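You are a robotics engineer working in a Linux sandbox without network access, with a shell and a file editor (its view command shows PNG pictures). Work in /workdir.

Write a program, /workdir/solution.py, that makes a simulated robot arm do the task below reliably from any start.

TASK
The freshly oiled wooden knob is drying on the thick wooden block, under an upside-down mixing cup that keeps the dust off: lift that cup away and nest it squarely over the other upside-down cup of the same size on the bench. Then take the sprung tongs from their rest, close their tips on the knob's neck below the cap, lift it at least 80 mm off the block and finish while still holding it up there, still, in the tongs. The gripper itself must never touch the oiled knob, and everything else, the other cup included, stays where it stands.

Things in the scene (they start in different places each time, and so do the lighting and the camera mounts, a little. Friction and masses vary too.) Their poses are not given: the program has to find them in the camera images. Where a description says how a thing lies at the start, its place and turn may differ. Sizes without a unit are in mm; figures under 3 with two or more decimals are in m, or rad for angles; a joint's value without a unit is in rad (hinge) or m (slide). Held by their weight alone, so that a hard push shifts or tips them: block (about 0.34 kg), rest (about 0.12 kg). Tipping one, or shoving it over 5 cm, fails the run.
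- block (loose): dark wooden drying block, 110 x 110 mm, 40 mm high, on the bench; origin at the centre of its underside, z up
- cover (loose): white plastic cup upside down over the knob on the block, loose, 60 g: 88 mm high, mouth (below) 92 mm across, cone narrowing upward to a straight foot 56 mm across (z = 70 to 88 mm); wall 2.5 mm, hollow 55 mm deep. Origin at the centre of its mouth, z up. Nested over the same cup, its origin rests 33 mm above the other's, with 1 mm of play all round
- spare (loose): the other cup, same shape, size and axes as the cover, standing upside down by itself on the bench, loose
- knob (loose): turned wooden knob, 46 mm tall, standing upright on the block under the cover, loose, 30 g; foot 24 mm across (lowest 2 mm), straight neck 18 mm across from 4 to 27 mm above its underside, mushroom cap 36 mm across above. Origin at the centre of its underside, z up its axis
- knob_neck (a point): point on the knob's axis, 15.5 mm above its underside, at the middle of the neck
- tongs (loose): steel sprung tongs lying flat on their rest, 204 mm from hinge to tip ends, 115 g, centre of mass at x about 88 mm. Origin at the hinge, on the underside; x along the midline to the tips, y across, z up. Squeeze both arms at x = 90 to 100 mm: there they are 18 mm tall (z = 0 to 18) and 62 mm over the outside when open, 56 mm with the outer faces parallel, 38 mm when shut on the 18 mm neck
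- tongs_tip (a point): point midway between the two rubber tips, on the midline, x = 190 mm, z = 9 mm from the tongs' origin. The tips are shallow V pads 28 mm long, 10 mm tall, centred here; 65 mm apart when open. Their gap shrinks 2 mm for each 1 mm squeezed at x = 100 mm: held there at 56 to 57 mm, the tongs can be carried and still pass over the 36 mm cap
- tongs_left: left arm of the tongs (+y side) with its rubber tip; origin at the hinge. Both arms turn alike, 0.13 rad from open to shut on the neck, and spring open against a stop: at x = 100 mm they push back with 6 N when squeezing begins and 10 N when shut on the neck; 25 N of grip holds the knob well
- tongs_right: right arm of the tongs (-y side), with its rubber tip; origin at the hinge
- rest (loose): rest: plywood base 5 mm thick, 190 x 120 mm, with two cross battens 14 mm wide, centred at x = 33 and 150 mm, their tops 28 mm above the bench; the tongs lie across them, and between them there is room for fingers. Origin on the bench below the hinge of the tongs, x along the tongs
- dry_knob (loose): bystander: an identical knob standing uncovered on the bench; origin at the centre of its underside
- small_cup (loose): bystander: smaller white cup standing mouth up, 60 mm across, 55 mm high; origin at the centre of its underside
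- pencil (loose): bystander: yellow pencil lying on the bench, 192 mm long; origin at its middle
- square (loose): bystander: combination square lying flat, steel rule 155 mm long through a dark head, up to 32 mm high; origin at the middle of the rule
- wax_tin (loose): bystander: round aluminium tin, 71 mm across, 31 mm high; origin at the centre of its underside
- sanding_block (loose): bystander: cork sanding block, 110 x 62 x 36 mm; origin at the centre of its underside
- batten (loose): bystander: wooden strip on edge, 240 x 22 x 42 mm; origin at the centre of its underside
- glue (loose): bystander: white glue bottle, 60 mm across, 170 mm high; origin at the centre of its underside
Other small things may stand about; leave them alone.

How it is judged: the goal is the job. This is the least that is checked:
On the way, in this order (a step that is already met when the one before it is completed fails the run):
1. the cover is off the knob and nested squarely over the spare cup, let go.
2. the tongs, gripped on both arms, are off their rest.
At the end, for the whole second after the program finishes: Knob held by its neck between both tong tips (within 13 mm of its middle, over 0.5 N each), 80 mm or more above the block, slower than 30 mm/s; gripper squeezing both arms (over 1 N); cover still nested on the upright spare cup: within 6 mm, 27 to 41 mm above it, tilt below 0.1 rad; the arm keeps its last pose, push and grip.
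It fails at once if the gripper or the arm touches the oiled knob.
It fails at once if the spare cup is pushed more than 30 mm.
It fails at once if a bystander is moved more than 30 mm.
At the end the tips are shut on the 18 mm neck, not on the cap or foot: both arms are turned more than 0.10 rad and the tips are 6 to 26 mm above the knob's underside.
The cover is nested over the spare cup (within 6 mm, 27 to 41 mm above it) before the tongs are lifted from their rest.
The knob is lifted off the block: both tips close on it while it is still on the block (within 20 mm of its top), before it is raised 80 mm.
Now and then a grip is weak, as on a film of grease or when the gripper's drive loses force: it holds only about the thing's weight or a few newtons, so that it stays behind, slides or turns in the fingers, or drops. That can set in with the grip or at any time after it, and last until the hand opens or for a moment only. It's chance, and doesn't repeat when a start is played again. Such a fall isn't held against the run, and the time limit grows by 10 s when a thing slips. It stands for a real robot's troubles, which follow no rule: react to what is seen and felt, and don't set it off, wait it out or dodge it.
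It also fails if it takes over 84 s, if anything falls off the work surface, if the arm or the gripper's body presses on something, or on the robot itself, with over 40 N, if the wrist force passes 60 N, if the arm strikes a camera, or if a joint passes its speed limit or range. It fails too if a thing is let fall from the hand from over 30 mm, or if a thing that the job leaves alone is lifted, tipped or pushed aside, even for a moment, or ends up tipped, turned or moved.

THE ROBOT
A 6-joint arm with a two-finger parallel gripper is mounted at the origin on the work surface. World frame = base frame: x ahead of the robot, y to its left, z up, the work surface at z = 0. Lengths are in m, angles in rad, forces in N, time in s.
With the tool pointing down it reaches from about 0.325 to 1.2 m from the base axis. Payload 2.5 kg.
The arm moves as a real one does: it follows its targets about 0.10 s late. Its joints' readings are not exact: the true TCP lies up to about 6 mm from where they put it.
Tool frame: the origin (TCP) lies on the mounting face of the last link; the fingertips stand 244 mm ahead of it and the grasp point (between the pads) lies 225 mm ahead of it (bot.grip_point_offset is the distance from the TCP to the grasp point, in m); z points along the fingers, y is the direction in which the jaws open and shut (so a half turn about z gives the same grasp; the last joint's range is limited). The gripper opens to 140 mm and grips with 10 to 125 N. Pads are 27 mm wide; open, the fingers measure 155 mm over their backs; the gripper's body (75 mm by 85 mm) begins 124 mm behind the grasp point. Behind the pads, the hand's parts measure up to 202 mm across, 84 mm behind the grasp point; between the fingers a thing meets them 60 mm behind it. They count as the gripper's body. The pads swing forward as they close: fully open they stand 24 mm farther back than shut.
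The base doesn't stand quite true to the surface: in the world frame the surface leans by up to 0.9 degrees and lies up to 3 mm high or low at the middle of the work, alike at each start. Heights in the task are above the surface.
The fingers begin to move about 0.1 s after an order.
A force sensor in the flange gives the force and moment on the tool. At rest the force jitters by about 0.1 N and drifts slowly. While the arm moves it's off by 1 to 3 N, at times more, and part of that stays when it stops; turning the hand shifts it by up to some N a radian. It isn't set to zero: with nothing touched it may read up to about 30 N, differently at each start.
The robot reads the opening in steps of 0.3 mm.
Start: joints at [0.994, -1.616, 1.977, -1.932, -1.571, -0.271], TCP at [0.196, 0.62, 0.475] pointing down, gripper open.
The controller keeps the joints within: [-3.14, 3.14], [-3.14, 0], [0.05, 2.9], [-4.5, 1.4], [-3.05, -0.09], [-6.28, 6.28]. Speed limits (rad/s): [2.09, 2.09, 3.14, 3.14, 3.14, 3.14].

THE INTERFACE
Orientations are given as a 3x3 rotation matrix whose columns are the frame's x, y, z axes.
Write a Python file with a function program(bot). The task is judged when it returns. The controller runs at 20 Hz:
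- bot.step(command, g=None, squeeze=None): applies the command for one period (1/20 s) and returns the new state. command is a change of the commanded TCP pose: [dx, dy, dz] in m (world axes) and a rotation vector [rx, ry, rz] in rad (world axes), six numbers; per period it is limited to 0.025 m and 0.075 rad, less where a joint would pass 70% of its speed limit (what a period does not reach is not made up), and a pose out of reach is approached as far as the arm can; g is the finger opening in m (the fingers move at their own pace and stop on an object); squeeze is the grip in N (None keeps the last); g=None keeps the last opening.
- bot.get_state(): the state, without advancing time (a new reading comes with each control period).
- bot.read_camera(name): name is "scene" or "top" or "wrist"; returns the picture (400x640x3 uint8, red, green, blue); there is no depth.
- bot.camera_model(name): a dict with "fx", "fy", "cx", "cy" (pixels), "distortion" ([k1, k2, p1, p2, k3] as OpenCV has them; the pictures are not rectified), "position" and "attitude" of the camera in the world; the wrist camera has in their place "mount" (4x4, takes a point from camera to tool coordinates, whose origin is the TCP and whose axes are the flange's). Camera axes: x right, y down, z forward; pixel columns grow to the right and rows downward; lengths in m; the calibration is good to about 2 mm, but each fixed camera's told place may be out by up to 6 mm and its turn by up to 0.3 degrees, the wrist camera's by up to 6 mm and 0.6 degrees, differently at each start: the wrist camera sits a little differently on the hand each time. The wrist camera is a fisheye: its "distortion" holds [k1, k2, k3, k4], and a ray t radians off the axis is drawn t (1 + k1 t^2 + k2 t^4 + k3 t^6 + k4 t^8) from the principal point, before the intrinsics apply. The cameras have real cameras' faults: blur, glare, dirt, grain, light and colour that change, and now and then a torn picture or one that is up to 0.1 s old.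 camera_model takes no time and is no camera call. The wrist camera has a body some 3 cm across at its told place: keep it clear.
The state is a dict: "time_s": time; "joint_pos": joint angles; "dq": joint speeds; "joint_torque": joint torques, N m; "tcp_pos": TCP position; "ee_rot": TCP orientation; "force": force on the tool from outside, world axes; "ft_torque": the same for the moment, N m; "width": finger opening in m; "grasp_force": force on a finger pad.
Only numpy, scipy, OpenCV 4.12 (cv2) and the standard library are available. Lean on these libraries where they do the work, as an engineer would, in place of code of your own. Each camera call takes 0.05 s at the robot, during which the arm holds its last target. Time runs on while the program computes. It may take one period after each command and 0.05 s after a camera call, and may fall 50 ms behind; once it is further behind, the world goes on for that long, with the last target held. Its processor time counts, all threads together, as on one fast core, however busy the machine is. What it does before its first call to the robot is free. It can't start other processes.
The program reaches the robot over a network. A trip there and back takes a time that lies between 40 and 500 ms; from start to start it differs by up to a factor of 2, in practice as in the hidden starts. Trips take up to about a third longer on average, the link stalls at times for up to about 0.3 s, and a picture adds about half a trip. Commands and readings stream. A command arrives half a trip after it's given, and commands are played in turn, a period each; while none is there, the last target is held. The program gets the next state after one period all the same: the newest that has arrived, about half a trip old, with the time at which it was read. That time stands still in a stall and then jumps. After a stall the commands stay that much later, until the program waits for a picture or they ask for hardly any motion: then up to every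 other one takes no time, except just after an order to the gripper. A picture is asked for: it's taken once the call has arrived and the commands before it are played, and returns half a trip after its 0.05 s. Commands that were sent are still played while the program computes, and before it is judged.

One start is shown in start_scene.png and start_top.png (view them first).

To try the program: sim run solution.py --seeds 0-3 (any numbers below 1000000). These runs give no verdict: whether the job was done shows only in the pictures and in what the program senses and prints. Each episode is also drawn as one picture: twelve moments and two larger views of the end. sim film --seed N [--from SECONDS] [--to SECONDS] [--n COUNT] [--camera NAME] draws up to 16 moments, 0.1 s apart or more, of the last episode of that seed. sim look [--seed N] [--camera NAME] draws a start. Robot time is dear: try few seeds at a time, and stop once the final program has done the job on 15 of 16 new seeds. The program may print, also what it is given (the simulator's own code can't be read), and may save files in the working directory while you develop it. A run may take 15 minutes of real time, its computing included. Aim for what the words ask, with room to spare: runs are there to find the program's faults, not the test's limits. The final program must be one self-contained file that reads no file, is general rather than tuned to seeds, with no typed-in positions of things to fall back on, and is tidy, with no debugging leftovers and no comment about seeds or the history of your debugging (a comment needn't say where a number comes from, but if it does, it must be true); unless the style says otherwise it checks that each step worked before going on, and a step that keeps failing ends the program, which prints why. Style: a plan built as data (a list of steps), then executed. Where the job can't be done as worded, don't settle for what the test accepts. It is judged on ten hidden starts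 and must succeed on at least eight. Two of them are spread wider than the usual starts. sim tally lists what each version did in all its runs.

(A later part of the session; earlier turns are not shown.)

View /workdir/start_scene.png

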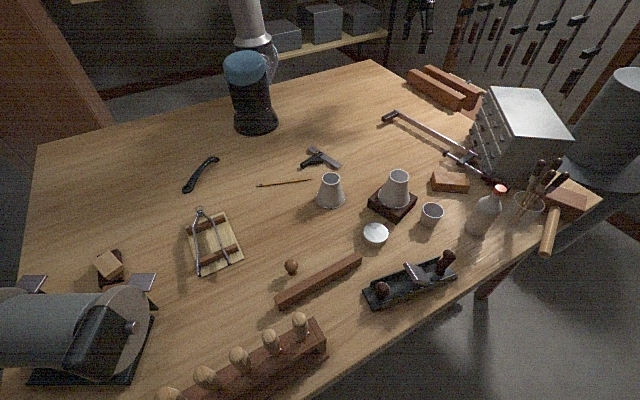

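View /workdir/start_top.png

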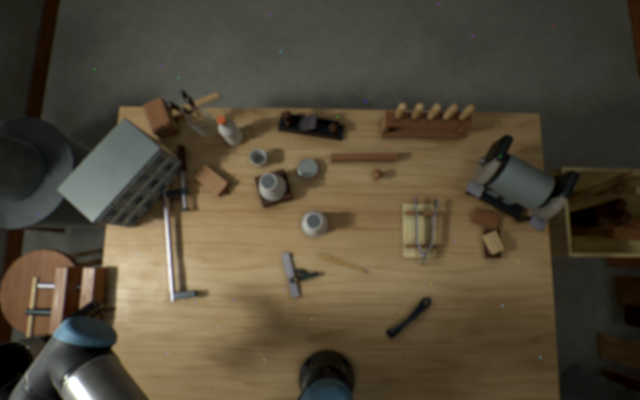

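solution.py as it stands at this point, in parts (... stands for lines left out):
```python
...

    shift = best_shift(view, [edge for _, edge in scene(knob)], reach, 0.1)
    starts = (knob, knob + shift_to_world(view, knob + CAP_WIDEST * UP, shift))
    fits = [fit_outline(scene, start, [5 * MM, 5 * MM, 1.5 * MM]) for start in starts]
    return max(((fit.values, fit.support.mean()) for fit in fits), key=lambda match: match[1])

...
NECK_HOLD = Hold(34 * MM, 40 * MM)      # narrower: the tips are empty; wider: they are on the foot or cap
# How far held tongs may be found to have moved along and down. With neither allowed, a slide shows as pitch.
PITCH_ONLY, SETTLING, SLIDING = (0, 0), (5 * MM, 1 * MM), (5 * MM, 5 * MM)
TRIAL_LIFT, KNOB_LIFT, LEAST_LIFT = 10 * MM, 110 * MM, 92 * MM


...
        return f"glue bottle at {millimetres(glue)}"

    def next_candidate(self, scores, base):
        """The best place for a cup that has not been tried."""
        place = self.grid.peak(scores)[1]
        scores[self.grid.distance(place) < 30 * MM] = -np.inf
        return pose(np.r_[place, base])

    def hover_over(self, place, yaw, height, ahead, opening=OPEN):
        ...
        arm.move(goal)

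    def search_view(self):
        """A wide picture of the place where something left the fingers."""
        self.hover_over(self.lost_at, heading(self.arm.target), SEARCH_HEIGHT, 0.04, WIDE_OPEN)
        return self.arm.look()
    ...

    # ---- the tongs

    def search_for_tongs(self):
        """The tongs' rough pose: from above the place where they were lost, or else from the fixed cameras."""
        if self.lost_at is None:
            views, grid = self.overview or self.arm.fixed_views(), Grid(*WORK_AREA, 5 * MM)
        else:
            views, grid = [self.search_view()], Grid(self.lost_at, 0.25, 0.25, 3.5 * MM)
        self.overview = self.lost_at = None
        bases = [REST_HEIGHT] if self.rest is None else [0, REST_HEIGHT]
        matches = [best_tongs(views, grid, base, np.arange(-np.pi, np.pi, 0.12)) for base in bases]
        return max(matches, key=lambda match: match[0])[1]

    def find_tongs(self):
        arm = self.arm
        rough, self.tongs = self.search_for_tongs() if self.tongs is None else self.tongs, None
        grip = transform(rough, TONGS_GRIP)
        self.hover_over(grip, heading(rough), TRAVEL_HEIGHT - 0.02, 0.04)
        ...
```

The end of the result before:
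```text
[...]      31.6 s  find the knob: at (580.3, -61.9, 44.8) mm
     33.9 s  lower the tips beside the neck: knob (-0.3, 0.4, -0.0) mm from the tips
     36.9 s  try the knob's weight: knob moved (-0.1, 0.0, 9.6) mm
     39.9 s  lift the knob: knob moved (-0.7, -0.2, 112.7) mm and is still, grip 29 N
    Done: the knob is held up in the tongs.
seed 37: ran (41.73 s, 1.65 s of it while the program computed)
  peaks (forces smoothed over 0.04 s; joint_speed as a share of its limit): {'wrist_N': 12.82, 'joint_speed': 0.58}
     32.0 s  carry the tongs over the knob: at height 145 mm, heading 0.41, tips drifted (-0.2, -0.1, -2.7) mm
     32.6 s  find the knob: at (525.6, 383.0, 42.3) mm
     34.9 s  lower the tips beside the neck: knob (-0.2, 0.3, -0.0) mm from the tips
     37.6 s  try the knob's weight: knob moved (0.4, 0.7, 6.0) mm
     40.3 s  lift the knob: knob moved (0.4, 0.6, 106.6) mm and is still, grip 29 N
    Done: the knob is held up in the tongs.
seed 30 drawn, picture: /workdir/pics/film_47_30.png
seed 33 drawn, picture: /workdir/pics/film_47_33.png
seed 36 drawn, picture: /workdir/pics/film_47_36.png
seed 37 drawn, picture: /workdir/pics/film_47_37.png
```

```bash
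cd /workdir; python3 - <<'E'
import pickle,numpy as np
D=pickle.load(open('d/r37.pkl','rb')); F=np.array([st['force'] for c,g,st in D['log']]); T=[st['time_s'] for c,g,st in D['log']]
dz=F[:,2]-np.median(F[:,2]); print([(round(T[i],1),round(dz[i],1)) for i in np.where(abs(dz)>4.5)[0]][::3])
def rep(a,b,n=1):
    global s
    assert s.count(a)==n,(s.count(a),a); s=s.replace(a,b)
s=open('p_vis.py').read()
rep("5 * MM, 1.5 * MM])","5 * MM, 2.5 * MM])")
open('p_vis.py','w').write(s)
s=open('p_act.py').read()
rep('"""The best place for a cup that has not been tried."""','"""The likeliest place for a cup. Each try marks it down, so that a wrong one gives way to the next."""')
rep("< 30 * MM] = -np.inf\n        return pose","< 30 * MM] -= 0.6\n        return pose")
s=s.replace("lost_at","search_at")
rep("self.search_at = None         # where something left the fingers","self.search_at = None       # where the wrist camera should look for a thing that is missing")
rep('"""A wide picture of the place where something left the fingers."""','"""A wide picture of the place where a missing thing should be."""')
i=s.index("    def search_for_tongs"); j=s.index("    def find_tongs")
s=s[:i]+'''    def search_for_tongs(self):
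        """The tongs' rough pose. While they are not found, the fixed cameras and the wrist camera take turns."""
        by_wrist = self.search_at is not None
        if by_wrist:
            views, grid = [self.search_view()], Grid(self.search_at, 0.25, 0.25, 3.5 * MM)
        else:
            views, grid = self.overview or self.arm.fixed_views(), Grid(*WORK_AREA, 5 * MM)
        bases = [REST_HEIGHT] if self.rest is None else [0, REST_HEIGHT]
        matches = [best_tongs(views, grid, base, np.arange(-np.pi, np.pi, 0.12)) for base in bases]
        tongs = max(matches, key=lambda match: match[0])[1]
        self.overview, self.search_at = None, None if by_wrist else transform(tongs, TONGS_GRIP)
        return tongs

'''+s[j:]
rep("LEAST_LIFT = 10 * MM,","LEAST_LIFT = 12 * MM,")
open('p_act.py','w').write(s)
E
cat p_head.py p_vis.py p_act.py > solution.py; awk 'length>120{print FILENAME": "FNR}' solution.py; cat solution.py | head -420
```

```bash
cd /workdir; sleep 2; tail -n +421 solution.py | head -c 29000
```

```text
[(24.1, np.float64(5.1)), (24.3, np.float64(14.3)), (24.4, np.float64(13.5)), (24.6, np.float64(13.5)), (24.9, np.float64(12.6))]
solution.py: 1016
"""Uncover an oiled knob, nest the cover on the spare cup, and lift the knob with tongs.

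The fixed cameras give rough places and a map of the clutter. The wrist camera, calibrated
against the gripper's own pads, gives exact poses by fitting outlines to its pictures.
The job is the list PLAN at the end of the file. Units are m, rad, N and s.
"""
from collections import Counter, namedtuple
from contextlib import suppress
from functools import cached_property

import cv2
import numpy as np
from scipy.ndimage import map_coordinates
from scipy.optimize import least_squares
from scipy.spatial.transform import Rotation

MM = 1e-3
UP = np.array([0.0, 0.0, 1.0])
DOWN = np.diag([1.0, -1.0, -1.0])        # tool pointing down, wrist camera towards +x

# Gripper
PERIOD = 0.05
FINGER_LENGTH = 244 * MM
FINGER_LINK = 100 * MM
PAD_HALF_WIDTH, PAD_THICKNESS, PAD_SETBACK = 12.7 * MM, 6.8 * MM, 2.2 * MM   # as the camera sees it
REACH = (0.33, 1.1)                      # of the TCP from the base axis

# Cups, block, knob and the tall glue bottle
CUP_HEIGHT = 88 * MM
CUP_FOOT, CUP_DISC, CUP_MOUTH, CUP_LIP = 28 * MM, 24.15 * MM, 46 * MM, 48.4 * MM    # radii
NEST_RISE = 33 * MM
BLOCK_HEIGHT = 40 * MM
KNOB_HEIGHT, NECK_MIDDLE = 46 * MM, 15.5 * MM
CAP_WIDEST = 34.5 * MM                   # height of the cap's outline as seen from above
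GLUE_RADIUS, GLUE_HEIGHT = 30 * MM, 170 * MM

# Tongs: the middle line of the left arm's top face when open, and points on the midline
TONGS_ARM = MM * np.array([[8, 7.3, 18], [49, 27.5, 18], [140, 30.4, 18],
                           [141, 30.6, 16.3], [177, 36.9, 15.3], [203.7, 38.7, 14.3]])
TONGS_GRIP = MM * np.array([95.0, 0.0, 0.0])
TONGS_TIP = MM * np.array([190.0, 0.0, 9.0])
TONGS_OPEN = 62 * MM
REST_HEIGHT = 28 * MM


class StepFailed(Exception):
    """A step's check did not pass."""


def require(condition, reason):
    if not condition:
        raise StepFailed(reason)


# ---------------------------------------------------------------- geometry

def pose(position=(0, 0, 0), rotation=np.eye(3)):
    matrix = np.eye(4)
    matrix[:3, :3], matrix[:3, 3] = rotation, position
    return matrix


def transform(matrix, points):
    return points @ matrix[:3, :3].T + matrix[:3, 3]


def shifted(matrix, offset):
    return pose(offset) @ matrix


def turn(vector):
    return cv2.Rodrigues(np.asarray(vector, float))[0]


def heading(matrix):
    return np.arctan2(matrix[1, 0], matrix[0, 0])


def tilt(matrix):
    return np.arccos(min(1.0, abs(matrix[2, 2])))


def nudged(matrix, change):
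    """The pose shifted by change[:3] and turned by change[3:6], both in its own axes."""
    return matrix @ pose(change[:3], turn(change[3:6]))


def fingertip(width):
    """How far the fingertips stand ahead of the TCP: the pads swing back as they open."""
    shut = -0.05
    return FINGER_LENGTH - FINGER_LINK * (np.cos(shut) - np.sqrt(1 - (width / 2 / FINGER_LINK + shut) ** 2))


# ---------------------------------------------------------------- pictures

class View:
    """A picture and the camera that took it. `tool` is the hand's pose, for wrist pictures."""

    def __init__(self, image, model, camera, tool=None):
        self.image, self.camera, self.tool = image, camera, tool
        self.matrix = np.array([[model["fx"], 0, model["cx"]], [0, model["fy"], model["cy"]], [0, 0, 1.0]])
        self.distortion = np.asarray(model["distortion"], float)
        self.lens = cv2.fisheye if "mount" in model else cv2

    @cached_property
    def smooth(self):
        return cv2.GaussianBlur(self.image.astype(np.float32), (0, 0), 0.8) + 8

    @cached_property
    def light(self):
        return np.log(self.smooth[..., 0] + self.smooth[..., 1])

    @cached_property
    def dark(self):
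        return -self.light

    @cached_property
    def pale(self):
        """High on white and grey things and low on wood, however brightly they are lit."""
        return np.log(self.smooth[..., 2] / self.smooth[..., 0])

    @cached_property
    def yellow(self):
        """Higher on the knob than on the reddish block, in shadow too."""
        return np.log(self.smooth[..., 1] / self.smooth[..., 2])

    def above_bench(self, channel):
        """The channel less its value on the bare bench, which fills most of the picture's middle."""
        rows, columns = channel.shape
        return channel - np.median(channel[rows // 4:-rows // 4:4, columns // 4:-columns // 4:4])

    @cached_property
    def whitish(self):
        return np.clip(self.above_bench(self.pale) / 0.25, 0, 1)

    @cached_property
    def darkish(self):
        return np.clip(self.above_bench(self.dark) / 0.8, 0, 1)

    def project(self, points):
        local = transform(np.linalg.inv(self.camera), points).reshape(-1, 1, 3)
        pixels = self.lens.projectPoints(local, np.zeros(3), np.zeros(3), self.matrix, self.distortion)[0]
        return pixels.reshape(points.shape[:-1] + (2,))

    def rectified(self, channel, grid, height):
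        """The channel as seen from straight above on a level plane."""
        plane = np.array([[grid.step, 0, grid.x], [0, grid.step, grid.y], [0, 0, height], [0, 0, 1]])
        to_rays = (np.linalg.inv(self.camera) @ plane)[:3]
        maps = self.lens.initUndistortRectifyMap(self.matrix, self.distortion, np.linalg.inv(to_rays),
                                                 np.eye(3), grid.size, cv2.CV_32FC1)
        return cv2.remap(channel, *maps, cv2.INTER_LINEAR, borderValue=float(channel.mean()))


class Grid:
    """A level raster around a centre: columns run along x, rows along y."""

    def __init__(self, centre, half_x, half_y, step):
        self.x, self.y, self.step = centre[0] - half_x, centre[1] - half_y, step
        self.size = (round(2 * half_x / step) + 1, round(2 * half_y / step) + 1)

    @cached_property
    def places(self):
        cells = np.dstack(np.meshgrid(np.arange(self.size[0]), np.arange(self.size[1])))
        return cells * self.step + (self.x, self.y)

    def peak(self, score):
        cell = np.unravel_index(score.argmax(), score.shape)
        return score[cell], self.places[cell]

    def distance(self, place):
        return np.linalg.norm(self.places - place[:2], axis=2)


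def sample(channel, pixels, outside=np.nan):
    return map_coordinates(channel, [pixels[..., 1], pixels[..., 0]], order=1, cval=outside)


def agreed(scores, grid):
    """Several cameras' scores summed, allowing for a few mm of disagreement between them."""
    slack = np.ones((2 * round(7 * MM / grid.step) + 1,) * 2, np.uint8)
    return scores[0] + sum(cv2.dilate(score, slack) for score in scores[1:])


def ring_score(view, grid, channel, radius, height):
    """For each place, from -1 to 1: how well a level circle there is an edge with the channel higher inside."""
    plane = view.rectified(channel, grid, height)
    slope = np.dstack([cv2.Sobel(plane, -1, 1, 0), cv2.Sobel(plane, -1, 0, 1)]) / 8
    slope /= np.sqrt(slope[..., :1] ** 2 + slope[..., 1:] ** 2 + 0.01 ** 2)
    cells = int(radius / grid.step) + 2
    y, x = np.mgrid[-cells:cells + 1, -cells:cells + 1].astype(np.float32)
    distance = np.hypot(x, y) + 1e-6
    ring = np.clip(1 - abs(distance - radius / grid.step), 0, 1)
    ring /= ring.sum() * distance
    return -cv2.filter2D(slope[..., 0], -1, ring * x) - cv2.filter2D(slope[..., 1], -1, ring * y)


def band_mean(view, grid, channel, inner, outer, height):
    """For each place, the channel's mean between two level circles around it."""
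    cells = int(outer / grid.step) + 1
    distance = np.hypot(*np.mgrid[-cells:cells + 1, -cells:cells + 1]) * grid.step
    band = np.float32((distance >= inner) & (distance <= outer))
    return cv2.filter2D(view.rectified(channel, grid, height), -1, band / band.sum())


# ---------------------------------------------------------------- outline fitting

# Sites along an edge: seen from the camera, the channel is higher to the left of `along`.
# If `ridge` is set, the sites lie along the middle of a thin strip in which the channel is higher.
Edge = namedtuple("Edge", "channel points along ridge", defaults=[False])
Fit = namedtuple("Fit", "values support")
MIN_CONTRAST = 0.03
RIDGE_SPAN = 6.0        # pixels


def line(channel, start, end, count):
    start, end = np.asarray(start, float), np.asarray(end, float)
    share = 0.08 + 0.84 * (np.arange(count)[:, None] + 0.5) / count
    return Edge(channel, start + share * (end - start), np.tile(end - start, (count, 1)))


def circle(channel, radius, height, count):
    angle = np.arange(count) * 2 * np.pi / count
    cos, sin = np.cos(angle), np.sin(angle)
    return Edge(channel, np.c_[radius * cos, radius * sin, np.full(count, height)], np.c_[-sin, cos, 0 * sin])


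def joined(edges):
    return edges[0]._replace(points=np.vstack([e.points for e in edges]), along=np.vstack([e.along for e in edges]))


def placed(matrix, edge):
    return edge._replace(points=transform(matrix, edge.points), along=edge.along @ matrix[:3, :3].T)


def edge_sites(view, edge):
    """The edge's pixels, and their normals towards the higher side."""
    pixels = view.project(edge.points)
    along = view.project(edge.points + 1e-3 * edge.along) - pixels
    along /= np.linalg.norm(along, axis=1, keepdims=True)
    return pixels, np.c_[along[:, 1], -along[:, 0]]


def contrast(view, edge, pixels, normals, gap):
    channel = getattr(view, edge.channel)
    if edge.ridge:
        left, middle, right = (sample(channel, pixels + offset * normals) for offset in (RIDGE_SPAN, 0, -RIDGE_SPAN))
        return np.nan_to_num(middle - 0.75 * np.maximum(left, right) - 0.25 * np.minimum(left, right))
    return np.nan_to_num(sample(channel, pixels + gap * normals) - sample(channel, pixels - gap * normals))


def match_edge(view, edge, reach):
    """Search along each normal for the edge: its pixels, the normals, and where it was seen."""
    pixels, normals = edge_sites(view, edge)
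    offsets = np.arange(-reach, reach + 0.1, 0.2)
    tried = pixels[:, None] + offsets[:, None] * normals[:, None]
    strength = contrast(view, edge, tried, normals[:, None], 1.0)
    best, sites = strength.argmax(1), np.arange(len(pixels))
    seen = (strength[sites, best] > MIN_CONTRAST) & (best > 0) & (best < len(offsets) - 1)
    return tried[sites, best], normals, seen


def fit_outline(scene, start, spread):
    """Adjust values, expected within `spread` of `start`, until the edges meet the pictures.

    scene(values) lists (view, edge) pairs. The support is the share of sites found, pair by pair.
    A wide search can be drawn to a shadow and a narrow one can fall short, so the better of both is kept.
    """
    start, spread = np.asarray(start, float), np.asarray(spread, float)

    def misses(scaled, matches):
        return [((view.project(edge.points) - found) * normals).sum(1) * seen
                for (view, edge), (found, normals, seen) in zip(scene(start + scaled * spread), matches)]

    def refine(reaches):
        scaled = np.zeros(len(start))
        for reach in reaches:
            matches = [match_edge(view, edge, reach) for view, edge in scene(start + scaled * spread)]
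            scaled = least_squares(lambda s: np.concatenate(misses(s, matches) + [0.5 * s]), scaled, f_scale=0.6,
                                   loss="soft_l1" if reach > 3 else "cauchy", max_nfev=8, ftol=1e-4).x
        support = [np.mean(seen & (abs(miss) < 1.0)) for miss, (_, _, seen) in zip(misses(scaled, matches), matches)]
        return Fit(start + scaled * spread, np.array(support))

    sites = [len(edge.points) for _, edge in scene(start)]
    return max(map(refine, [(3, 2, 2), (7, 5, 3, 2)]), key=lambda fit: fit.support @ sites)


def best_shift(view, edges, reach, cap):
    """The shift in pixels at which the edges meet most contrast, each site's limited to `cap`."""
    steps = np.arange(-reach, reach + 1, 1.5)
    shifts, score = np.dstack(np.meshgrid(steps, steps)).reshape(-1, 1, 2), 0
    for edge in edges:
        pixels, normals = edge_sites(view, edge)
        score = score + np.clip(contrast(view, edge, pixels + shifts, normals, 1.5), -cap, cap).mean(1)
    return shifts[score.argmax(), 0]


def shift_to_world(view, point, shift):
    """The level displacement of a point that moves its picture by `shift` pixels."""
    pixels = view.project(point + MM * np.array([[0, 0, 0], [1, 0, 0], [0, 1, 0]]))
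    return MM * np.r_[np.linalg.solve((pixels[1:] - pixels[0]).T, shift), 0]


# ---------------------------------------------------------------- the gripper's pads

def pad_outline(width):
    tip, half, edges = fingertip(width) - PAD_SETBACK, PAD_HALF_WIDTH, []
    for side in (-1, 1):
        face, back = side * width / 2, side * (width / 2 + PAD_THICKNESS)
        corners = [(half, back, tip - 0.04), (half, back, tip), (half, face, tip),
                   (-half, face, tip), (-half, face, tip - 0.04)][::side]
        edges += [line("dark", a, b, n) for a, b, n in zip(corners, corners[1:], (12, 3, 16, 12)[::side])]
    return joined(edges)


def fit_mount(image, model, width):
    """The wrist camera's true pose on the hand, from where it sees the pads."""
    told, pads = np.asarray(model["mount"]), pad_outline(width)
    view = View(image, model, told)

    def scene(change):
        view.camera = nudged(told, change)
        return [(view, pads)]

    shift = best_shift(view, [pads], 24, 0.2)
    start = -told[:3, :3].T @ shift_to_world(view, UP * fingertip(width), shift)
    fit = fit_outline(scene, np.r_[start, 0, 0, 0], [6 * MM] * 3 + [0.004] * 3)
    return nudged(told, fit.values), fit.support[0]


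# ---------------------------------------------------------------- cups

CUP_DISC_EDGE = circle("dark", CUP_DISC, CUP_HEIGHT, 48)
CUP_FOOT_EDGE = circle("light", CUP_FOOT, CUP_HEIGHT, 48)
CUP_MOUTH_EDGE = circle("pale", CUP_LIP, 2 * MM, 48)


def cup_score(view, grid, base):
    """How much each place looks like an upside-down cup with its mouth at height `base`."""
    return (ring_score(view, grid, view.dark, CUP_DISC - 1 * MM, base + CUP_HEIGHT)
            + 0.5 * ring_score(view, grid, view.pale, CUP_MOUTH, base)
            + 0.5 * band_mean(view, grid, view.whitish * (1 - view.darkish), 0, 36 * MM, base + 30 * MM))


def block_score(view, grid):
    return (band_mean(view, grid, view.darkish, CUP_MOUTH + 3 * MM, CUP_MOUTH + 10 * MM, BLOCK_HEIGHT)
            - band_mean(view, grid, view.darkish, 85 * MM, 100 * MM, 0))


def glue_score(view, grid):
    """How much each place looks like the glue bottle: an orange cap over a white body."""
    orange = np.log(view.smooth[..., 0] / view.smooth[..., 1])
    cap, around = (band_mean(view, grid, orange, *band, GLUE_HEIGHT - 8 * MM) for band in ((0, 0.01), (0.02, 0.03)))
    body = band_mean(view, grid, view.whitish * (1 - view.darkish), 0, 20 * MM, GLUE_HEIGHT / 2)
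    return np.clip((cap - around) / 0.3, -1, 1) + 0.7 * body


def fit_cup(views, cup, lean):
    """Refine a cup's pose about its foot. The support is that of the foot's disc in the worst view."""
    foot, back = cup @ pose(CUP_HEIGHT * UP), pose(-CUP_HEIGHT * UP)

    def scene(change):
        matrix = nudged(foot, np.r_[change, 0]) @ back
        return [(view, placed(matrix, edge)) for view in views
                for edge in (CUP_DISC_EDGE, CUP_FOOT_EDGE, CUP_MOUTH_EDGE)]

    fit = fit_outline(scene, np.zeros(5), [15 * MM] * 3 + [lean] * 2)
    return nudged(foot, np.r_[fit.values, 0]) @ back, fit.support[::3].min()


# ---------------------------------------------------------------- tongs

def tongs_outline(closing):
    """The middle lines of the arms' top faces, and their ends, each arm turned inwards by `closing`."""
    strips, ends = [], []
    for side in (1, -1):
        arm = (TONGS_ARM @ turn(-closing * UP).T) * (1, side, 1)
        strips += [line("pale", arm[i], arm[i + 1], count) for i, count in ((0, 12), (1, 24), (3, 10), (4, 8))]
        ends.append(line("pale", arm[-1] - (0, MM, 0), arm[-1] + (0, MM, 0), 5))
    return joined(strips)._replace(ridge=True), joined(ends)


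def tongs_picture(view, grid, base):
    """Thin things that are paler or darker than their surroundings, on the plane of the tongs."""
    kernel = cv2.getStructuringElement(cv2.MORPH_ELLIPSE, (2 * round(9 * MM / grid.step) + 1,) * 2)
    total = 0
    for channel, weight in ((view.pale, 1.0), (view.dark, 0.25)):
        plane = view.rectified(channel, grid, base + 14 * MM)
        total = total + weight * cv2.morphologyEx(plane, cv2.MORPH_TOPHAT, kernel)
    return cv2.GaussianBlur(np.tanh(total / 0.12), (0, 0), 1.0)


def best_tongs(views, grid, base, yaws):
    """The score and pose of the best match for tongs lying flat at height `base`."""
    pictures = [tongs_picture(view, grid, base) for view in views]
    cells, scores = round(0.125 / grid.step), []
    for yaw in yaws:
        arms = []
        for side in (1, -1):
            arm = (np.vstack([[0, 0, 0], TONGS_ARM]) * (1, side, 0) - TONGS_GRIP) @ turn(yaw * UP).T
            stroke = cv2.polylines(np.zeros((2 * cells + 1,) * 2, np.uint8),
                                   [np.int32(16 * (arm[:, :2] / grid.step + cells))], False, 255, 1, cv2.LINE_AA, 4)
            near, far = (cv2.GaussianBlur(np.float32(stroke), (0, 0), blur) for blur in (1.0, 3.0))
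            arms.append(near / near.sum() - far / far.sum())
        scores.append(agreed([np.minimum(*(cv2.filter2D(p, -1, arm) for arm in arms)) for p in pictures], grid))
    (score, place), yaw = max(zip(map(grid.peak, scores), yaws), key=lambda match: match[0][0])
    return score, pose(np.r_[place, base], turn(yaw * UP)) @ pose(-TONGS_GRIP)


def slipped_tongs(view, gripped, closing, count):
    """The likeliest poses of tongs that have slid and pitched between the pads since they lay at `gripped`."""
    strips = tongs_outline(closing)[0]
    strips = strips._replace(points=strips.points[::2], along=strips.along[::2])
    guesses = [gripped @ pose(TONGS_GRIP + MM * np.array([slide, 0, -sink]), turn((0, pitch, 0))) @ pose(-TONGS_GRIP)
               for pitch in np.arange(-0.7, 0.71, 0.07) for slide in range(-24, 25, 4) for sink in range(-4, 25, 4)]
    edge = joined([placed(guess, strips) for guess in guesses])
    scores = np.clip(contrast(view, edge, *edge_sites(view, edge), 1.0), 0, 0.2).reshape(len(guesses), -1).mean(1)
    return [guesses[index] for index in np.argsort(-scores)[:count]]


def fit_tongs(views, tongs, spread, closing=0.0):
```

```text
    """Refine the tongs' pose about their grip point: the pose and the worst view's support."""
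    pivot, back = tongs @ pose(TONGS_GRIP), pose(-TONGS_GRIP)
    outlines = list(zip(tongs_outline(closing), tongs_outline(closing + 0.01)))

    def scene(values):
        matrix, share = nudged(pivot, values) @ back, values[6] / 0.01
        edges = [placed(matrix, a._replace(points=a.points + share * (b.points - a.points))) for a, b in outlines]
        return [(view, edge) for view in views for edge in edges]

    fit = fit_outline(scene, np.zeros(7), np.r_[spread, 0.001 if closing else 0.0001])
    return nudged(pivot, fit.values) @ back, fit.support[::2].min()


# ---------------------------------------------------------------- knob

CAP_EDGES = [circle("light", 18.3 * MM, CAP_WIDEST, 48), circle("yellow", 17 * MM, CAP_WIDEST, 48)]


def fit_knob(view, knob, reach):
    """Find the knob by its cap, within `reach` pixels of where it is expected: its position and the support."""
    def scene(place):
        return [(view, placed(pose(place), edge)) for edge in CAP_EDGES]

    shift = best_shift(view, [edge for _, edge in scene(knob)], reach, 0.1)
    starts = (knob, knob + shift_to_world(view, knob + CAP_WIDEST * UP, shift))
    fits = [fit_outline(scene, start, [5 * MM, 5 * MM, 2.5 * MM]) for start in starts]
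    return max(((fit.values, fit.support.mean()) for fit in fits), key=lambda match: match[1])


# ---------------------------------------------------------------- the arm

FAST, CARRY, GENTLE = (0.5, 1.6), (0.3, 0.7), (0.08, 0.35)     # top speed and acceleration
TURN_SPEED, TURN_ACCELERATION = 1.1, 2.5
BUMP_FORCE = 12.0

# What the fingers read while they hold a thing: a range of openings and a least force
Hold = namedtuple("Hold", "narrowest widest force", defaults=[0.1])


class Arm:
    """Smooth moves, gripper orders and still pictures over the delayed link."""

    def __init__(self, bot):
        self.bot = bot
        self.state = bot.get_state()
        self.target = self.measured()
        self.opening = self.state["width"]
        self.wrist = bot.camera_model("wrist")
        self.mount = np.asarray(self.wrist["mount"])
        self.hold = None            # watched during moves, while something is carried
        self.doubts = 0             # readings in a row that say the hold is gone
        self.last_held = None       # the hand's pose when the hold was last felt

    def measured(self):
        return pose(self.state["tcp_pos"], self.state["ee_rot"])

    def feels(self, hold):
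        return hold.narrowest < self.state["width"] < hold.widest and self.state["grasp_force"] > hold.force

    def step(self, shift=(0, 0, 0), spin=(0, 0, 0), squeeze=None):
        self.state = self.bot.step(np.r_[shift, spin], self.opening, squeeze)
        self.target = pose(self.target[:3, 3] + shift, turn(spin) @ self.target[:3, :3])
        if self.hold and self.feels(self.hold):
            self.doubts, self.last_held = 0, self.measured()
        else:
            self.doubts = self.doubts + 1 if self.hold else 0

    def wait(self, seconds):
        for _ in range(round(seconds / PERIOD)):
            self.step()

    def move(self, goal, pace=FAST, guarded=False):
        """Go straight, but for skirting the base. Fails if the hold is lost or, when guarded, on a bump."""
        require(REACH[0] < np.linalg.norm(goal[:2, 3]) < REACH[1], "the place is out of reach")
        shift = goal[:3, 3] - self.target[:3, 3]
        spin = Rotation.from_matrix(goal[:3, :3] @ self.target[:3, :3].T).as_rotvec()
        length, angle = np.linalg.norm(shift), np.linalg.norm(spin)
        duration = max(np.pi / 2 * max(length / pace[0], angle / TURN_SPEED),
                       np.pi * np.sqrt(max(length / pace[1], angle / TURN_ACCELERATION) / 2), PERIOD)
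        progress = (1 - np.cos(np.linspace(0, np.pi, int(np.ceil(duration / PERIOD)) + 1))) / 2
        start, force = self.target, np.array(self.state["force"])
        path = start[:3, 3] + progress[:, None] * shift
        radius = np.linalg.norm(path[:, :2], axis=1, keepdims=True)
        path[:, :2] *= np.maximum(1, min(REACH[0] + 0.03, radius[0, 0], radius[-1, 0]) / radius)
        for stride, share in zip(np.diff(path, axis=0), np.diff(progress)):
            self.step(stride, share * spin)
            if guarded and np.linalg.norm(self.state["force"] - force) > BUMP_FORCE:
                self.move(start, CARRY)
                raise StepFailed("the hand bumped into something")
            if self.doubts >= 4:
                for slowing in (0.8, 0.6, 0.4, 0.2):
                    self.step(slowing * stride, slowing * share * spin)
                raise StepFailed("the grip gave way")

    def move_up(self, distance, pace=FAST):
        self.move(shifted(self.target, distance * UP), pace)

    def rise_to(self, height, pace=FAST):
        """Go straight up until the fingertips are at least this high."""
        missing = height + fingertip(self.opening) - self.target[2, 3]
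        if missing > 1 * MM:
            self.move_up(missing, pace)

    def grip(self, opening, speed, squeeze=None):
        """Move the fingers, and return when the readings show the outcome."""
        self.hold = None
        count = max(1, round(abs(opening - self.opening) / speed / PERIOD))
        for self.opening in np.linspace(self.opening, opening, count + 1)[1:]:
            self.step(squeeze=squeeze)
        self.wait(0.1)
        return self.look()

    def look(self):
        """A wrist picture taken with the hand at rest; the state is then up to date too."""
        for pause in (0.4, 0.2, 0.2, 0.2):
            self.wait(pause)
            image = self.bot.read_camera("wrist")
            self.state = self.bot.get_state()
            tool = self.measured()
            if np.abs(self.state["dq"]).max() < 0.01 and np.abs(tool - self.target).max() < 0.003:
                break
        else:
            self.target = tool      # the controller cut the last move short
        return View(image, self.wrist, tool @ self.mount, tool)

    def see(self, measure, least_support, reason, view=None, tries=3):
        """measure(view) gives a result and its support. A poor picture is taken again."""
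        for _ in range(tries):
            view = view or self.look()
            result, support = measure(view)
            if support >= least_support:
                return result, view
            view = None
        raise StepFailed(reason)

    def fixed_views(self):
        models = {name: self.bot.camera_model(name) for name in ("scene", "top")}
        return [View(self.bot.read_camera(name), model, pose(model["position"], model["attitude"]))
                for name, model in models.items()]


# ---------------------------------------------------------------- clearance

def box(x, y, z):
    """Points filling the given x and y ranges at height z."""
    spans = [np.linspace(low, high, int((high - low) / 0.012) + 2) for low, high in (x, y)]
    return np.stack(np.meshgrid(*spans, z), -1).reshape(-1, 3)


# Room needed by the open hand about its fingertips, and by a cup and the held tongs about their origins
HAND_ROOM = np.vstack([box((-0.03, 0.03), (-0.07, 0.07), 0), box((-0.035, 0.035), (-0.105, 0.105), 0.06)])
CUP_ROOM = box((-0.06, 0.06), (-0.06, 0.06), -0.008)
TONGS_ROOM = np.vstack([box((-0.045, 0.215), (-0.05, 0.05), 0), box((0.065, 0.125), (-0.055, 0.055), -0.006),
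                        box((0.06, 0.13), (-0.095, 0.095), 0.06)])
CARRY_HEIGHTS = (0.108, 0.145, 0.195)
SOLID = 40      # this many blocked points along a path are more than the map's own blemishes


class Clutter:
    """What stands in the way: the tall things that have been located, and whatever hides the bare bench."""

    def __init__(self, views):
        self.views = [(view, np.maximum(view.whitish, view.darkish)) for view in views]
        self.cleared = []       # places whose things are accounted for in other ways
        self.pillars = []       # (foot, radius, height) of tall things

    def blocked(self, points, ignored=()):
        """For each point: up to 1 if no camera sees bare bench through it or below it, far more at a pillar."""
        column = np.stack([points * (1, 1, share) for share in (0.35, 0.65, 1)])
        seen = [sample(foreign, view.project(column), 1.0) for view, foreign in self.views]
        blocked = np.clip(2 * np.min(seen, (0, 1)) - 0.6, 0, 1)
        for place in [*self.cleared, *ignored]:
            blocked[np.linalg.norm(points[:, :2] - place[:2], axis=1) < 75 * MM] = 0
        for foot, radius, height in self.pillars:
            local = points - foot
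            blocked[(np.hypot(local[:, 0], local[:, 1]) < radius + 10 * MM) & (local[:, 2] < height + 5 * MM)] = SOLID
        return blocked

    def clearest_yaw(self, room, place, preferred, span, allowed=lambda yaw: True):
        """The turn about a place at which `room` meets least, keeping near the preferred one."""
        def cost(yaw):
            points = transform(pose(place, turn(yaw * UP)), room)
            return self.blocked(points, [place]).mean() + 0.01 * (yaw - preferred) ** 2 + 10 * (not allowed(yaw))

        return min(preferred + np.linspace(-span, span, 2 * round(span / 0.15) + 1), key=cost)

    def carry_height(self, room, start, goal, ignored=()):
        """The lowest height at which `room` can go straight from one level pose to the other."""
        spin = Rotation.from_matrix(goal[:3, :3] @ start[:3, :3].T).as_rotvec()
        path = [pose((start + share * (goal - start))[:3, 3] * (1, 1, 0), turn(share * spin) @ start[:3, :3])
                for share in np.linspace(0, 1, 12)]
        swept = np.vstack([transform(matrix, room) for matrix in path])
        for height in CARRY_HEIGHTS[:-1]:
            if self.blocked(swept + height * UP, ignored).sum() < SOLID:
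                return height
        return CARRY_HEIGHTS[-1]


# ---------------------------------------------------------------- the steps

WORK_AREA = ((0.6, 0.0), 0.36, 0.62)    # centre and half sizes of the part of the bench that is searched
TRAVEL_HEIGHT, DANGLE_HEIGHT, SEARCH_HEIGHT = 0.2, 0.27, 0.3    # of the fingertips
HOVER = 45 * MM                         # above a grip, for the last look at it
OPEN, WIDE_OPEN = 95 * MM, 135 * MM
CUP_SQUEEZE, TONGS_SQUEEZE = 18.0, 30.0
CUP_DEPTH = 15 * MM                     # fingertips below the top of the foot
CUP_HOLD = Hold(2 * CUP_FOOT - 6 * MM, 2 * CUP_FOOT + 5 * MM)
TONGS_CARRY = 56.3 * MM
TONGS_HOLD = Hold(TONGS_CARRY - 3 * MM, TONGS_CARRY + 3 * MM)
NECK_HOLD = Hold(34 * MM, 40 * MM)      # narrower: the tips are empty; wider: they are on the foot or cap
# How far held tongs may be found to have moved along and down. With neither allowed, a slide shows as pitch.
PITCH_ONLY, SETTLING, SLIDING = (0, 0), (5 * MM, 1 * MM), (5 * MM, 5 * MM)
TRIAL_LIFT, KNOB_LIFT, LEAST_LIFT = 12 * MM, 110 * MM, 92 * MM


def levelled(matrix, pivot):
    """The pose set level about one of its points, unless it is clearly tilted."""
    if tilt(matrix) > 0.07:
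        return matrix
    return pose(transform(matrix, pivot), turn(heading(matrix) * UP)) @ pose(-pivot)


def hand_pose(tips, yaw, width):
    """The hand pointing down with its fingertips, at this opening, either side of `tips`."""
    return pose(tips + fingertip(width) * UP, turn(yaw * UP) @ DOWN)


def cup_grip(cup, yaw):
    upright = levelled(cup, CUP_HEIGHT * UP)
    return upright @ hand_pose((CUP_HEIGHT - CUP_DEPTH) * UP, yaw - heading(upright), 2 * CUP_FOOT)


def tongs_grip(tongs):
    """The fingertips reach a little below the arms where the rest leaves room, and stop short of a surface."""
    raised = abs(transform(tongs, TONGS_GRIP)[2] - REST_HEIGHT) < 9 * MM
    return levelled(tongs, TONGS_GRIP) @ hand_pose(TONGS_GRIP + (-3 if raised else 4) * MM * UP, 0, TONGS_CARRY)


class Job:
    """What is known of the scene, and the steps and recoveries that act on it."""

    def __init__(self, bot):
        self.arm = Arm(bot)
        self.overview = self.clutter = None
        self.grid = self.spare_scores = self.cover_scores = None
        self.spare = self.cover = self.tongs = None     # poses in the world
        self.spare_yaw = self.cover_yaw = None          # the hand's turn at each cup
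        self.nest_gap = 3 * MM      # how far above its seat the cover is let go
        self.rest = None            # the tongs' pose on their rest
        self.block_top = None       # the middle of the cover's mouth as it stood on the block
        self.knob = None            # the middle of the knob's underside
        self.in_hand = None         # the held thing's pose in the tool frame
        self.first_seen = None      # the same for the tongs, as the wrist camera saw them on gripping or shutting
        self.cap_in_tongs = None    # the middle of the cap's outline in the frame of the shut tongs
        self.search_at = None       # where the wrist camera should look for a thing that is missing

    # ---- getting ready

    def calibrate_camera(self):
        arm = self.arm

        def measure(view):
            return fit_mount(view.image, arm.wrist, arm.state["width"])

        first, second = (arm.see(measure, 0.6, "the pads are not clear in the wrist picture")[0] for _ in range(2))
        tips = transform(np.linalg.inv(first), FINGER_LENGTH * UP)
        require(np.linalg.norm(transform(second, tips) - FINGER_LENGTH * UP) < 2 * MM, "two calibrations disagree")
        arm.mount = second

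    def survey(self):
        self.overview = scene, top = self.arm.fixed_views()
        self.clutter = Clutter(self.overview)
        self.grid = grid = Grid(*WORK_AREA, 2.5 * MM)
        scene_block, top_block = 0.5 * block_score(scene, grid), 0.5 * block_score(top, grid)
        self.spare_scores = agreed([cup_score(scene, grid, 0), cup_score(top, grid, 0) - top_block], grid)
        self.cover_scores = agreed([cup_score(scene, grid, BLOCK_HEIGHT) + scene_block,
                                    cup_score(top, grid, BLOCK_HEIGHT) + top_block], grid)
        glue = np.r_[grid.peak(agreed([glue_score(view, grid) for view in self.overview], grid))[1], 0]
        self.clutter.pillars.append((glue, GLUE_RADIUS + 8 * MM, GLUE_HEIGHT))
        return f"glue bottle at {millimetres(glue)}"

    def next_candidate(self, scores, base):
        """The likeliest place for a cup. Each try marks it down, so that a wrong one gives way to the next."""
        place = self.grid.peak(scores)[1]
        scores[self.grid.distance(place) < 30 * MM] -= 0.6
        return pose(np.r_[place, base])

    def hover_over(self, place, yaw, height, ahead, opening=OPEN):
        """Travel with the open hand until `place` lies `ahead` of the fingers, under the wrist camera."""
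        arm = self.arm
        arm.rise_to(TRAVEL_HEIGHT - 0.02)
        arm.opening = opening
        goal = hand_pose(np.r_[place[:2], height], yaw, opening) @ pose((-ahead, 0, 0))
        goal[:2, 3] *= max(1, (REACH[0] + 0.01) / np.linalg.norm(goal[:2, 3]))
        arm.move(goal)

    def search_view(self):
        """A wide picture of the place where a missing thing should be."""
        self.hover_over(self.search_at, heading(self.arm.target), SEARCH_HEIGHT, 0.04, WIDE_OPEN)
        return self.arm.look()

    # ---- the cups

    def measure_cup(self, rough, lean):
        """A cup's pose from two pictures, the second with the fingers just above it, and the hand's turn."""
        arm = self.arm
        tips = transform(rough, (CUP_HEIGHT - CUP_DEPTH) * UP)
        yaw = self.clutter.clearest_yaw(HAND_ROOM, tips, np.clip(heading(arm.target), -0.4, 0.4), 1.3)
        self.hover_over(tips, yaw, TRAVEL_HEIGHT, 0.07)
        grid = Grid(tips, 0.1, 0.1, 1.5 * MM)

        def measure(view):
            scores = np.where(grid.distance(tips) < 45 * MM, cup_score(view, grid, rough[2, 3]), -np.inf)
            return fit_cup([view], pose(np.r_[grid.peak(scores)[1], rough[2, 3]]), lean)

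        cup, high = arm.see(measure, 0.7, "no cup is in the wrist picture")
        require(abs(cup[2, 3] - rough[2, 3]) < 18 * MM, "what is there is not of the cup's height")
        arm.move(cup_grip(cup, yaw) @ pose(-HOVER * UP))
        cup, _ = arm.see(lambda view: fit_cup([high, view], cup, lean), 0.6, "two pictures of the cup disagree")
        require(abs(cup[2, 3] - rough[2, 3]) < 15 * MM, "what is there is not of the cup's height")
        return cup, yaw

    def find_spare(self):
        self.spare, self.spare_yaw = self.measure_cup(self.next_candidate(self.spare_scores, 0), 0.02)
        self.cover_scores[self.grid.distance(self.spare[:3, 3]) < 2 * CUP_MOUTH] = -np.inf
        return f"at {millimetres(self.spare[:3, 3])}"

    def search_for_cover(self):
        """The cover's rough pose after it has left the fingers."""
        view, grid, found = self.search_view(), Grid(self.search_at, 0.2, 0.2, 2 * MM), []
        for base in np.arange(0, 0.07, 0.012):
            scores = cup_score(view, grid, base)
            if base < NEST_RISE - 5 * MM:
                scores[grid.distance(self.spare[:3, 3]) < 1.5 * CUP_MOUTH] = -np.inf
            cup, support = fit_cup([view], pose(np.r_[grid.peak(scores)[1], base]), 0.15)
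            if np.linalg.norm(transform(cup - self.spare, CUP_HEIGHT * UP)) > 20 * MM and cup[2, 3] > -12 * MM:
                found.append((support, cup))
        support, cup = max(found, key=lambda match: match[0], default=(0, None))
        require(support > 0.6, "the cover is not to be seen standing mouth down")
        return cup

    def find_cover(self):
        if self.block_top is None:
            self.cover, self.cover_yaw = self.measure_cup(self.next_candidate(self.cover_scores, BLOCK_HEIGHT), 0.02)
            self.block_top = self.cover[:3, 3]
        else:
            self.cover, self.cover_yaw = self.measure_cup(self.search_for_cover(), 0.15)
        return f"at {millimetres(self.cover[:3, 3])}, tilt {tilt(self.cover):.2f}"

    def grip_cover(self):
        arm = self.arm
        arm.move(cup_grip(self.cover, self.cover_yaw), GENTLE, guarded=True)
        arm.grip(2 * CUP_FOOT - 14 * MM, 0.12, CUP_SQUEEZE)
        require(arm.feels(CUP_HOLD), "the fingers did not close on the cover's foot")
        require(arm.state["grasp_force"] > 0.6 * CUP_SQUEEZE, "the grip is weak")
        self.in_hand = np.linalg.inv(arm.target) @ levelled(self.cover, CUP_HEIGHT * UP)
        arm.hold, arm.last_held = CUP_HOLD, arm.target

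    def cover_over_spare(self, height):
        """The hand's pose that holds the cover upright on the spare cup's axis, its mouth at this height."""
        axis = transform(self.spare, (NEST_RISE + CUP_HEIGHT) * UP)[:2]
        rotation = turn((self.spare_yaw - heading(np.linalg.inv(self.in_hand))) * UP)
        return pose(np.r_[axis, self.spare[2, 3] + height], rotation) @ np.linalg.inv(self.in_hand)

    def fit_held_cover(self, view):
        return fit_cup([view], view.tool @ self.in_hand, 0.05)

    def carry_cover(self):
        arm = self.arm
        mouth, spare = (arm.target @ self.in_hand)[:3, 3], self.spare[:3, 3]
        height = self.clutter.carry_height(CUP_ROOM, pose(mouth), pose(spare), [self.block_top, spare])
        arm.move_up(max(0, max(spare[2], self.block_top[2] - BLOCK_HEIGHT) + height - mouth[2]), (0.15, 0.5))
        arm.move(self.cover_over_spare(height), CARRY)
        arm.move(self.cover_over_spare(CARRY_HEIGHTS[0]), CARRY)
        cover, view = arm.see(self.fit_held_cover, 0.75, "the cover is not to be seen in the fingers")
        require(arm.feels(CUP_HOLD), "the cover has left the fingers")
        seen = np.linalg.inv(view.tool) @ levelled(cover, CUP_HEIGHT * UP)
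        change = np.linalg.norm((seen - self.in_hand)[:3, 3])
        if change > 3 * MM:
            self.in_hand = seen
            arm.move(self.cover_over_spare(CARRY_HEIGHTS[0]), GENTLE)
        return f"at height {height / MM:.0f} mm, shifted {change / MM:.1f} mm in the fingers"

    def nest_cover(self):
        arm = self.arm
        gap, self.nest_gap = self.nest_gap, self.nest_gap + 4 * MM      # a further try stops shorter
        arm.move(self.cover_over_spare(NEST_RISE + gap), GENTLE, guarded=True)
        arm.wait(0.2)
        arm.grip(OPEN, 0.15)
        require(arm.state["width"] > 2 * CUP_FOOT + 15 * MM, "the fingers did not open")

    def check_nest(self):
        arm = self.arm
        nested = self.spare @ pose(NEST_RISE * UP)
        arm.move(shifted(cup_grip(nested, self.spare_yaw), HOVER * UP))
        self.search_at = self.spare[:3, 3]
        cover, _ = arm.see(lambda view: fit_cup([view], nested, 0.04), 0.7, "the cover is not on the spare cup")
        offset = (cover - self.spare)[:3, 3]
        report = f"{millimetres(offset)} from the spare cup, tilt {tilt(cover):.2f}"
        require(np.hypot(*offset[:2]) < 10 * MM and abs(offset[2] - NEST_RISE) < 5 * MM and tilt(cover) < 0.08,
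                f"the cover sits askew: {report}")
        self.clutter.cleared += [self.block_top, cover[:3, 3]]
        self.clutter.pillars.append((cover[:3, 3], CUP_LIP, CUP_HEIGHT))
        self.search_at = None
        return report

    def recover_cover(self):
        """Go on if the cover is still held; otherwise let go and see where it is."""
        arm = self.arm
        carried, arm.hold = arm.hold, None
        arm.look()
        if carried and arm.feels(CUP_HOLD):
            arm.hold = CUP_HOLD
            return Job.carry_cover
        self.search_at = transform(arm.last_held if carried else arm.target, FINGER_LENGTH * UP)
        arm.grip(OPEN, 0.25)
        if np.linalg.norm((self.search_at - self.spare[:3, 3])[:2]) < 20 * MM:
            return Job.check_nest
        return Job.find_cover

    # ---- the tongs

    def search_for_tongs(self):
        """The tongs' rough pose. While they are not found, the fixed cameras and the wrist camera take turns."""
        by_wrist = self.search_at is not None
        if by_wrist:
            views, grid = [self.search_view()], Grid(self.search_at, 0.25, 0.25, 3.5 * MM)
        else:
            views, grid = self.overview or self.arm.fixed_views(), Grid(*WORK_AREA, 5 * MM)
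        bases = [REST_HEIGHT] if self.rest is None else [0, REST_HEIGHT]
        matches = [best_tongs(views, grid, base, np.arange(-np.pi, np.pi, 0.12)) for base in bases]
        tongs = max(matches, key=lambda match: match[0])[1]
        self.overview, self.search_at = None, None if by_wrist else transform(tongs, TONGS_GRIP)
        return tongs

    def find_tongs(self):
        arm = self.arm
        rough, self.tongs = self.search_for_tongs() if self.tongs is None else self.tongs, None
        grip = transform(rough, TONGS_GRIP)
        self.hover_over(grip, heading(rough), TRAVEL_HEIGHT - 0.02, 0.04)
        spread = [10 * MM] * 3 + ([0.005, 0.02] if self.rest is None else [0.02, 0.1]) + [0.05]

        def measure(view):
            yaws = heading(rough) + np.arange(-0.2, 0.21, 0.04)
            start = best_tongs([view], Grid(grip, 0.15, 0.15, 2 * MM), rough[2, 3], yaws)[1]
            return fit_tongs([view], start, spread)

        tongs, high = arm.see(measure, 0.6, "the tongs are not in the wrist picture")
        arm.move(tongs_grip(tongs) @ pose(-HOVER * UP))
        self.tongs, _ = arm.see(lambda view: fit_tongs([high, view], tongs, spread), 0.55,
                                "two pictures of the tongs disagree")
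        if self.rest is None:
            self.rest = self.tongs
            self.clutter.cleared += [transform(self.rest, TONGS_TIP * share) for share in (0.1, 0.5, 0.9)]
        return f"at {millimetres(self.tongs[:3, 3])}, heading {heading(self.tongs):.2f}, tilt {tilt(self.tongs):.2f}"

    def closing(self):
        """How far each arm of the held tongs is turned in."""
        return max(0, TONGS_OPEN - self.arm.state["width"]) / 2 / TONGS_GRIP[0]

    def fit_held_tongs(self, view, guess, play):
        """The tongs' pose in the tool frame and its support. It may have moved by about `play`."""
        spread = [play[0], 2 * MM, play[1], 0.005, 0.05, 0.01]
        tongs, support = fit_tongs([view], view.tool @ guess, spread, self.closing())
        return np.linalg.inv(view.tool) @ tongs, support

    def fit_slipped_tongs(self, view):
        guesses = slipped_tongs(view, view.tool @ self.first_seen, self.closing(), 4)
        fits = [self.fit_held_tongs(view, np.linalg.inv(view.tool) @ guess, SLIDING) for guess in guesses]
        return max(fits, key=lambda fit: fit[1])

    def check_tongs(self):
        """Fail unless the tongs sit in the fingers as they were gripped. Gives the tips' small drift."""
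        def measure(view):
            seen, support = self.fit_held_tongs(view, self.first_seen, PITCH_ONLY)
            drift = transform(seen - self.first_seen, TONGS_TIP)
            return drift, support * (np.linalg.norm(drift) < 6 * MM)

        drift, view = self.arm.see(measure, 0.45, "the tongs have moved in the fingers", tries=2)
        require(self.arm.feels(TONGS_HOLD), "the tongs are not held")
        self.arm.hold = TONGS_HOLD._replace(force=max(0.1, self.arm.state["grasp_force"] - 1.2))
        return drift, view

    def grip_tongs(self):
        arm = self.arm
        arm.opening = TONGS_OPEN + 20 * MM
        arm.move(tongs_grip(self.tongs), GENTLE, guarded=True)
        view = arm.grip(TONGS_CARRY, 0.04, TONGS_SQUEEZE)
        require(arm.feels(TONGS_HOLD), "the fingers did not squeeze the tongs")
        found = np.linalg.inv(arm.target) @ self.tongs
        self.first_seen, _ = arm.see(lambda view: self.fit_held_tongs(view, found, SETTLING), 0.5,
                                     "the tongs are not to be seen in the fingers", view)
        # The pads centre and square the tongs; their height and pitch stay as measured from two pictures.
        grip, tip = (transform(found, point) for point in (TONGS_GRIP, TONGS_TIP))
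        pitch = np.arcsin((tip[2] - grip[2] + TONGS_TIP[2]) / (TONGS_TIP - TONGS_GRIP)[0])
        self.in_hand = pose(grip * (1, 0, 1), DOWN @ turn((0, pitch, 0))) @ pose(-TONGS_GRIP)
        arm.hold, arm.last_held = TONGS_HOLD, arm.target
        return f"tips at {millimetres(transform(self.in_hand, TONGS_TIP))} in the tool frame"

    def lift_tongs(self):
        self.arm.move_up(25 * MM, GENTLE)
        return f"tips drifted {millimetres(self.check_tongs()[0])}"

    def tips_at(self, point, yaw):
        """The hand's pose that holds the tongs level with their tips at a point."""
        rotation = turn(yaw * UP) @ (self.in_hand[:3, :3].T if tilt(self.in_hand) > 0.07 else DOWN)
        return pose(point - rotation @ transform(self.in_hand, TONGS_TIP), rotation)

    def carry_tongs_to(self, goal, in_hand):
        """Up, across at the lowest clear height, and down to the hand's goal."""
        arm = self.arm
        ends = [hand @ in_hand for hand in (arm.target, goal)]
        height = self.clutter.carry_height(TONGS_ROOM, *(pose(end[:3, 3], turn(heading(end) * UP)) for end in ends))
        lowest = [transform(end, np.array([[-0.03, 0, 0], [0.204, 0, 0]]))[:, 2].min() for end in ends]
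        arm.move_up(max(0, height - lowest[0]), CARRY)
        arm.move(shifted(goal, max(0, height - lowest[1]) * UP), CARRY)
        arm.move(goal, CARRY)
        return height

    def carry_tongs(self):
        neck = self.block_top + NECK_MIDDLE * UP
        above = self.block_top + (KNOB_HEIGHT + 28 * MM) * UP
        yaw = self.clutter.clearest_yaw(TONGS_ROOM - TONGS_TIP, neck, heading(self.rest), 2.1,
                                        lambda yaw: np.linalg.norm(self.tips_at(neck, yaw)[:2, 3]) > REACH[0] + 0.02)
        height = self.carry_tongs_to(self.tips_at(above, yaw), self.in_hand)
        return f"at height {height / MM:.0f} mm, heading {yaw:.2f}, tips drifted {millimetres(self.check_tongs()[0])}"

    def put_down_tongs(self, view):
        """Return the tongs to their rest, allowing for how they now hang, unless they are down already."""
        arm = self.arm
        in_hand, support = self.fit_slipped_tongs(view)
        if support > 0.5:
            tongs, laid = view.tool @ in_hand, self.rest @ np.linalg.inv(in_hand)
            if tongs[2, 3] < self.rest[2, 3] - REST_HEIGHT + 12 * MM:
                return
            if np.linalg.norm(transform(tongs - self.rest, TONGS_GRIP)[:2]) > 30 * MM:
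                self.carry_tongs_to(shifted(laid, 22 * MM * UP), in_hand)
        else:       # they dangle by their heavier hinge end: come in from behind, so that they lie down forwards
            laid = tongs_grip(self.rest)
            arm.rise_to(DANGLE_HEIGHT, CARRY)
            arm.move(hand_pose(np.r_[self.rest[:2, 3], DANGLE_HEIGHT], heading(self.rest), TONGS_CARRY), CARRY)
            arm.move(shifted(laid, 22 * MM * UP), (0.12, 0.35))
        with suppress(StepFailed):      # a bump only means that they are down sooner
            arm.move(shifted(laid, 2 * MM * UP), GENTLE,
```

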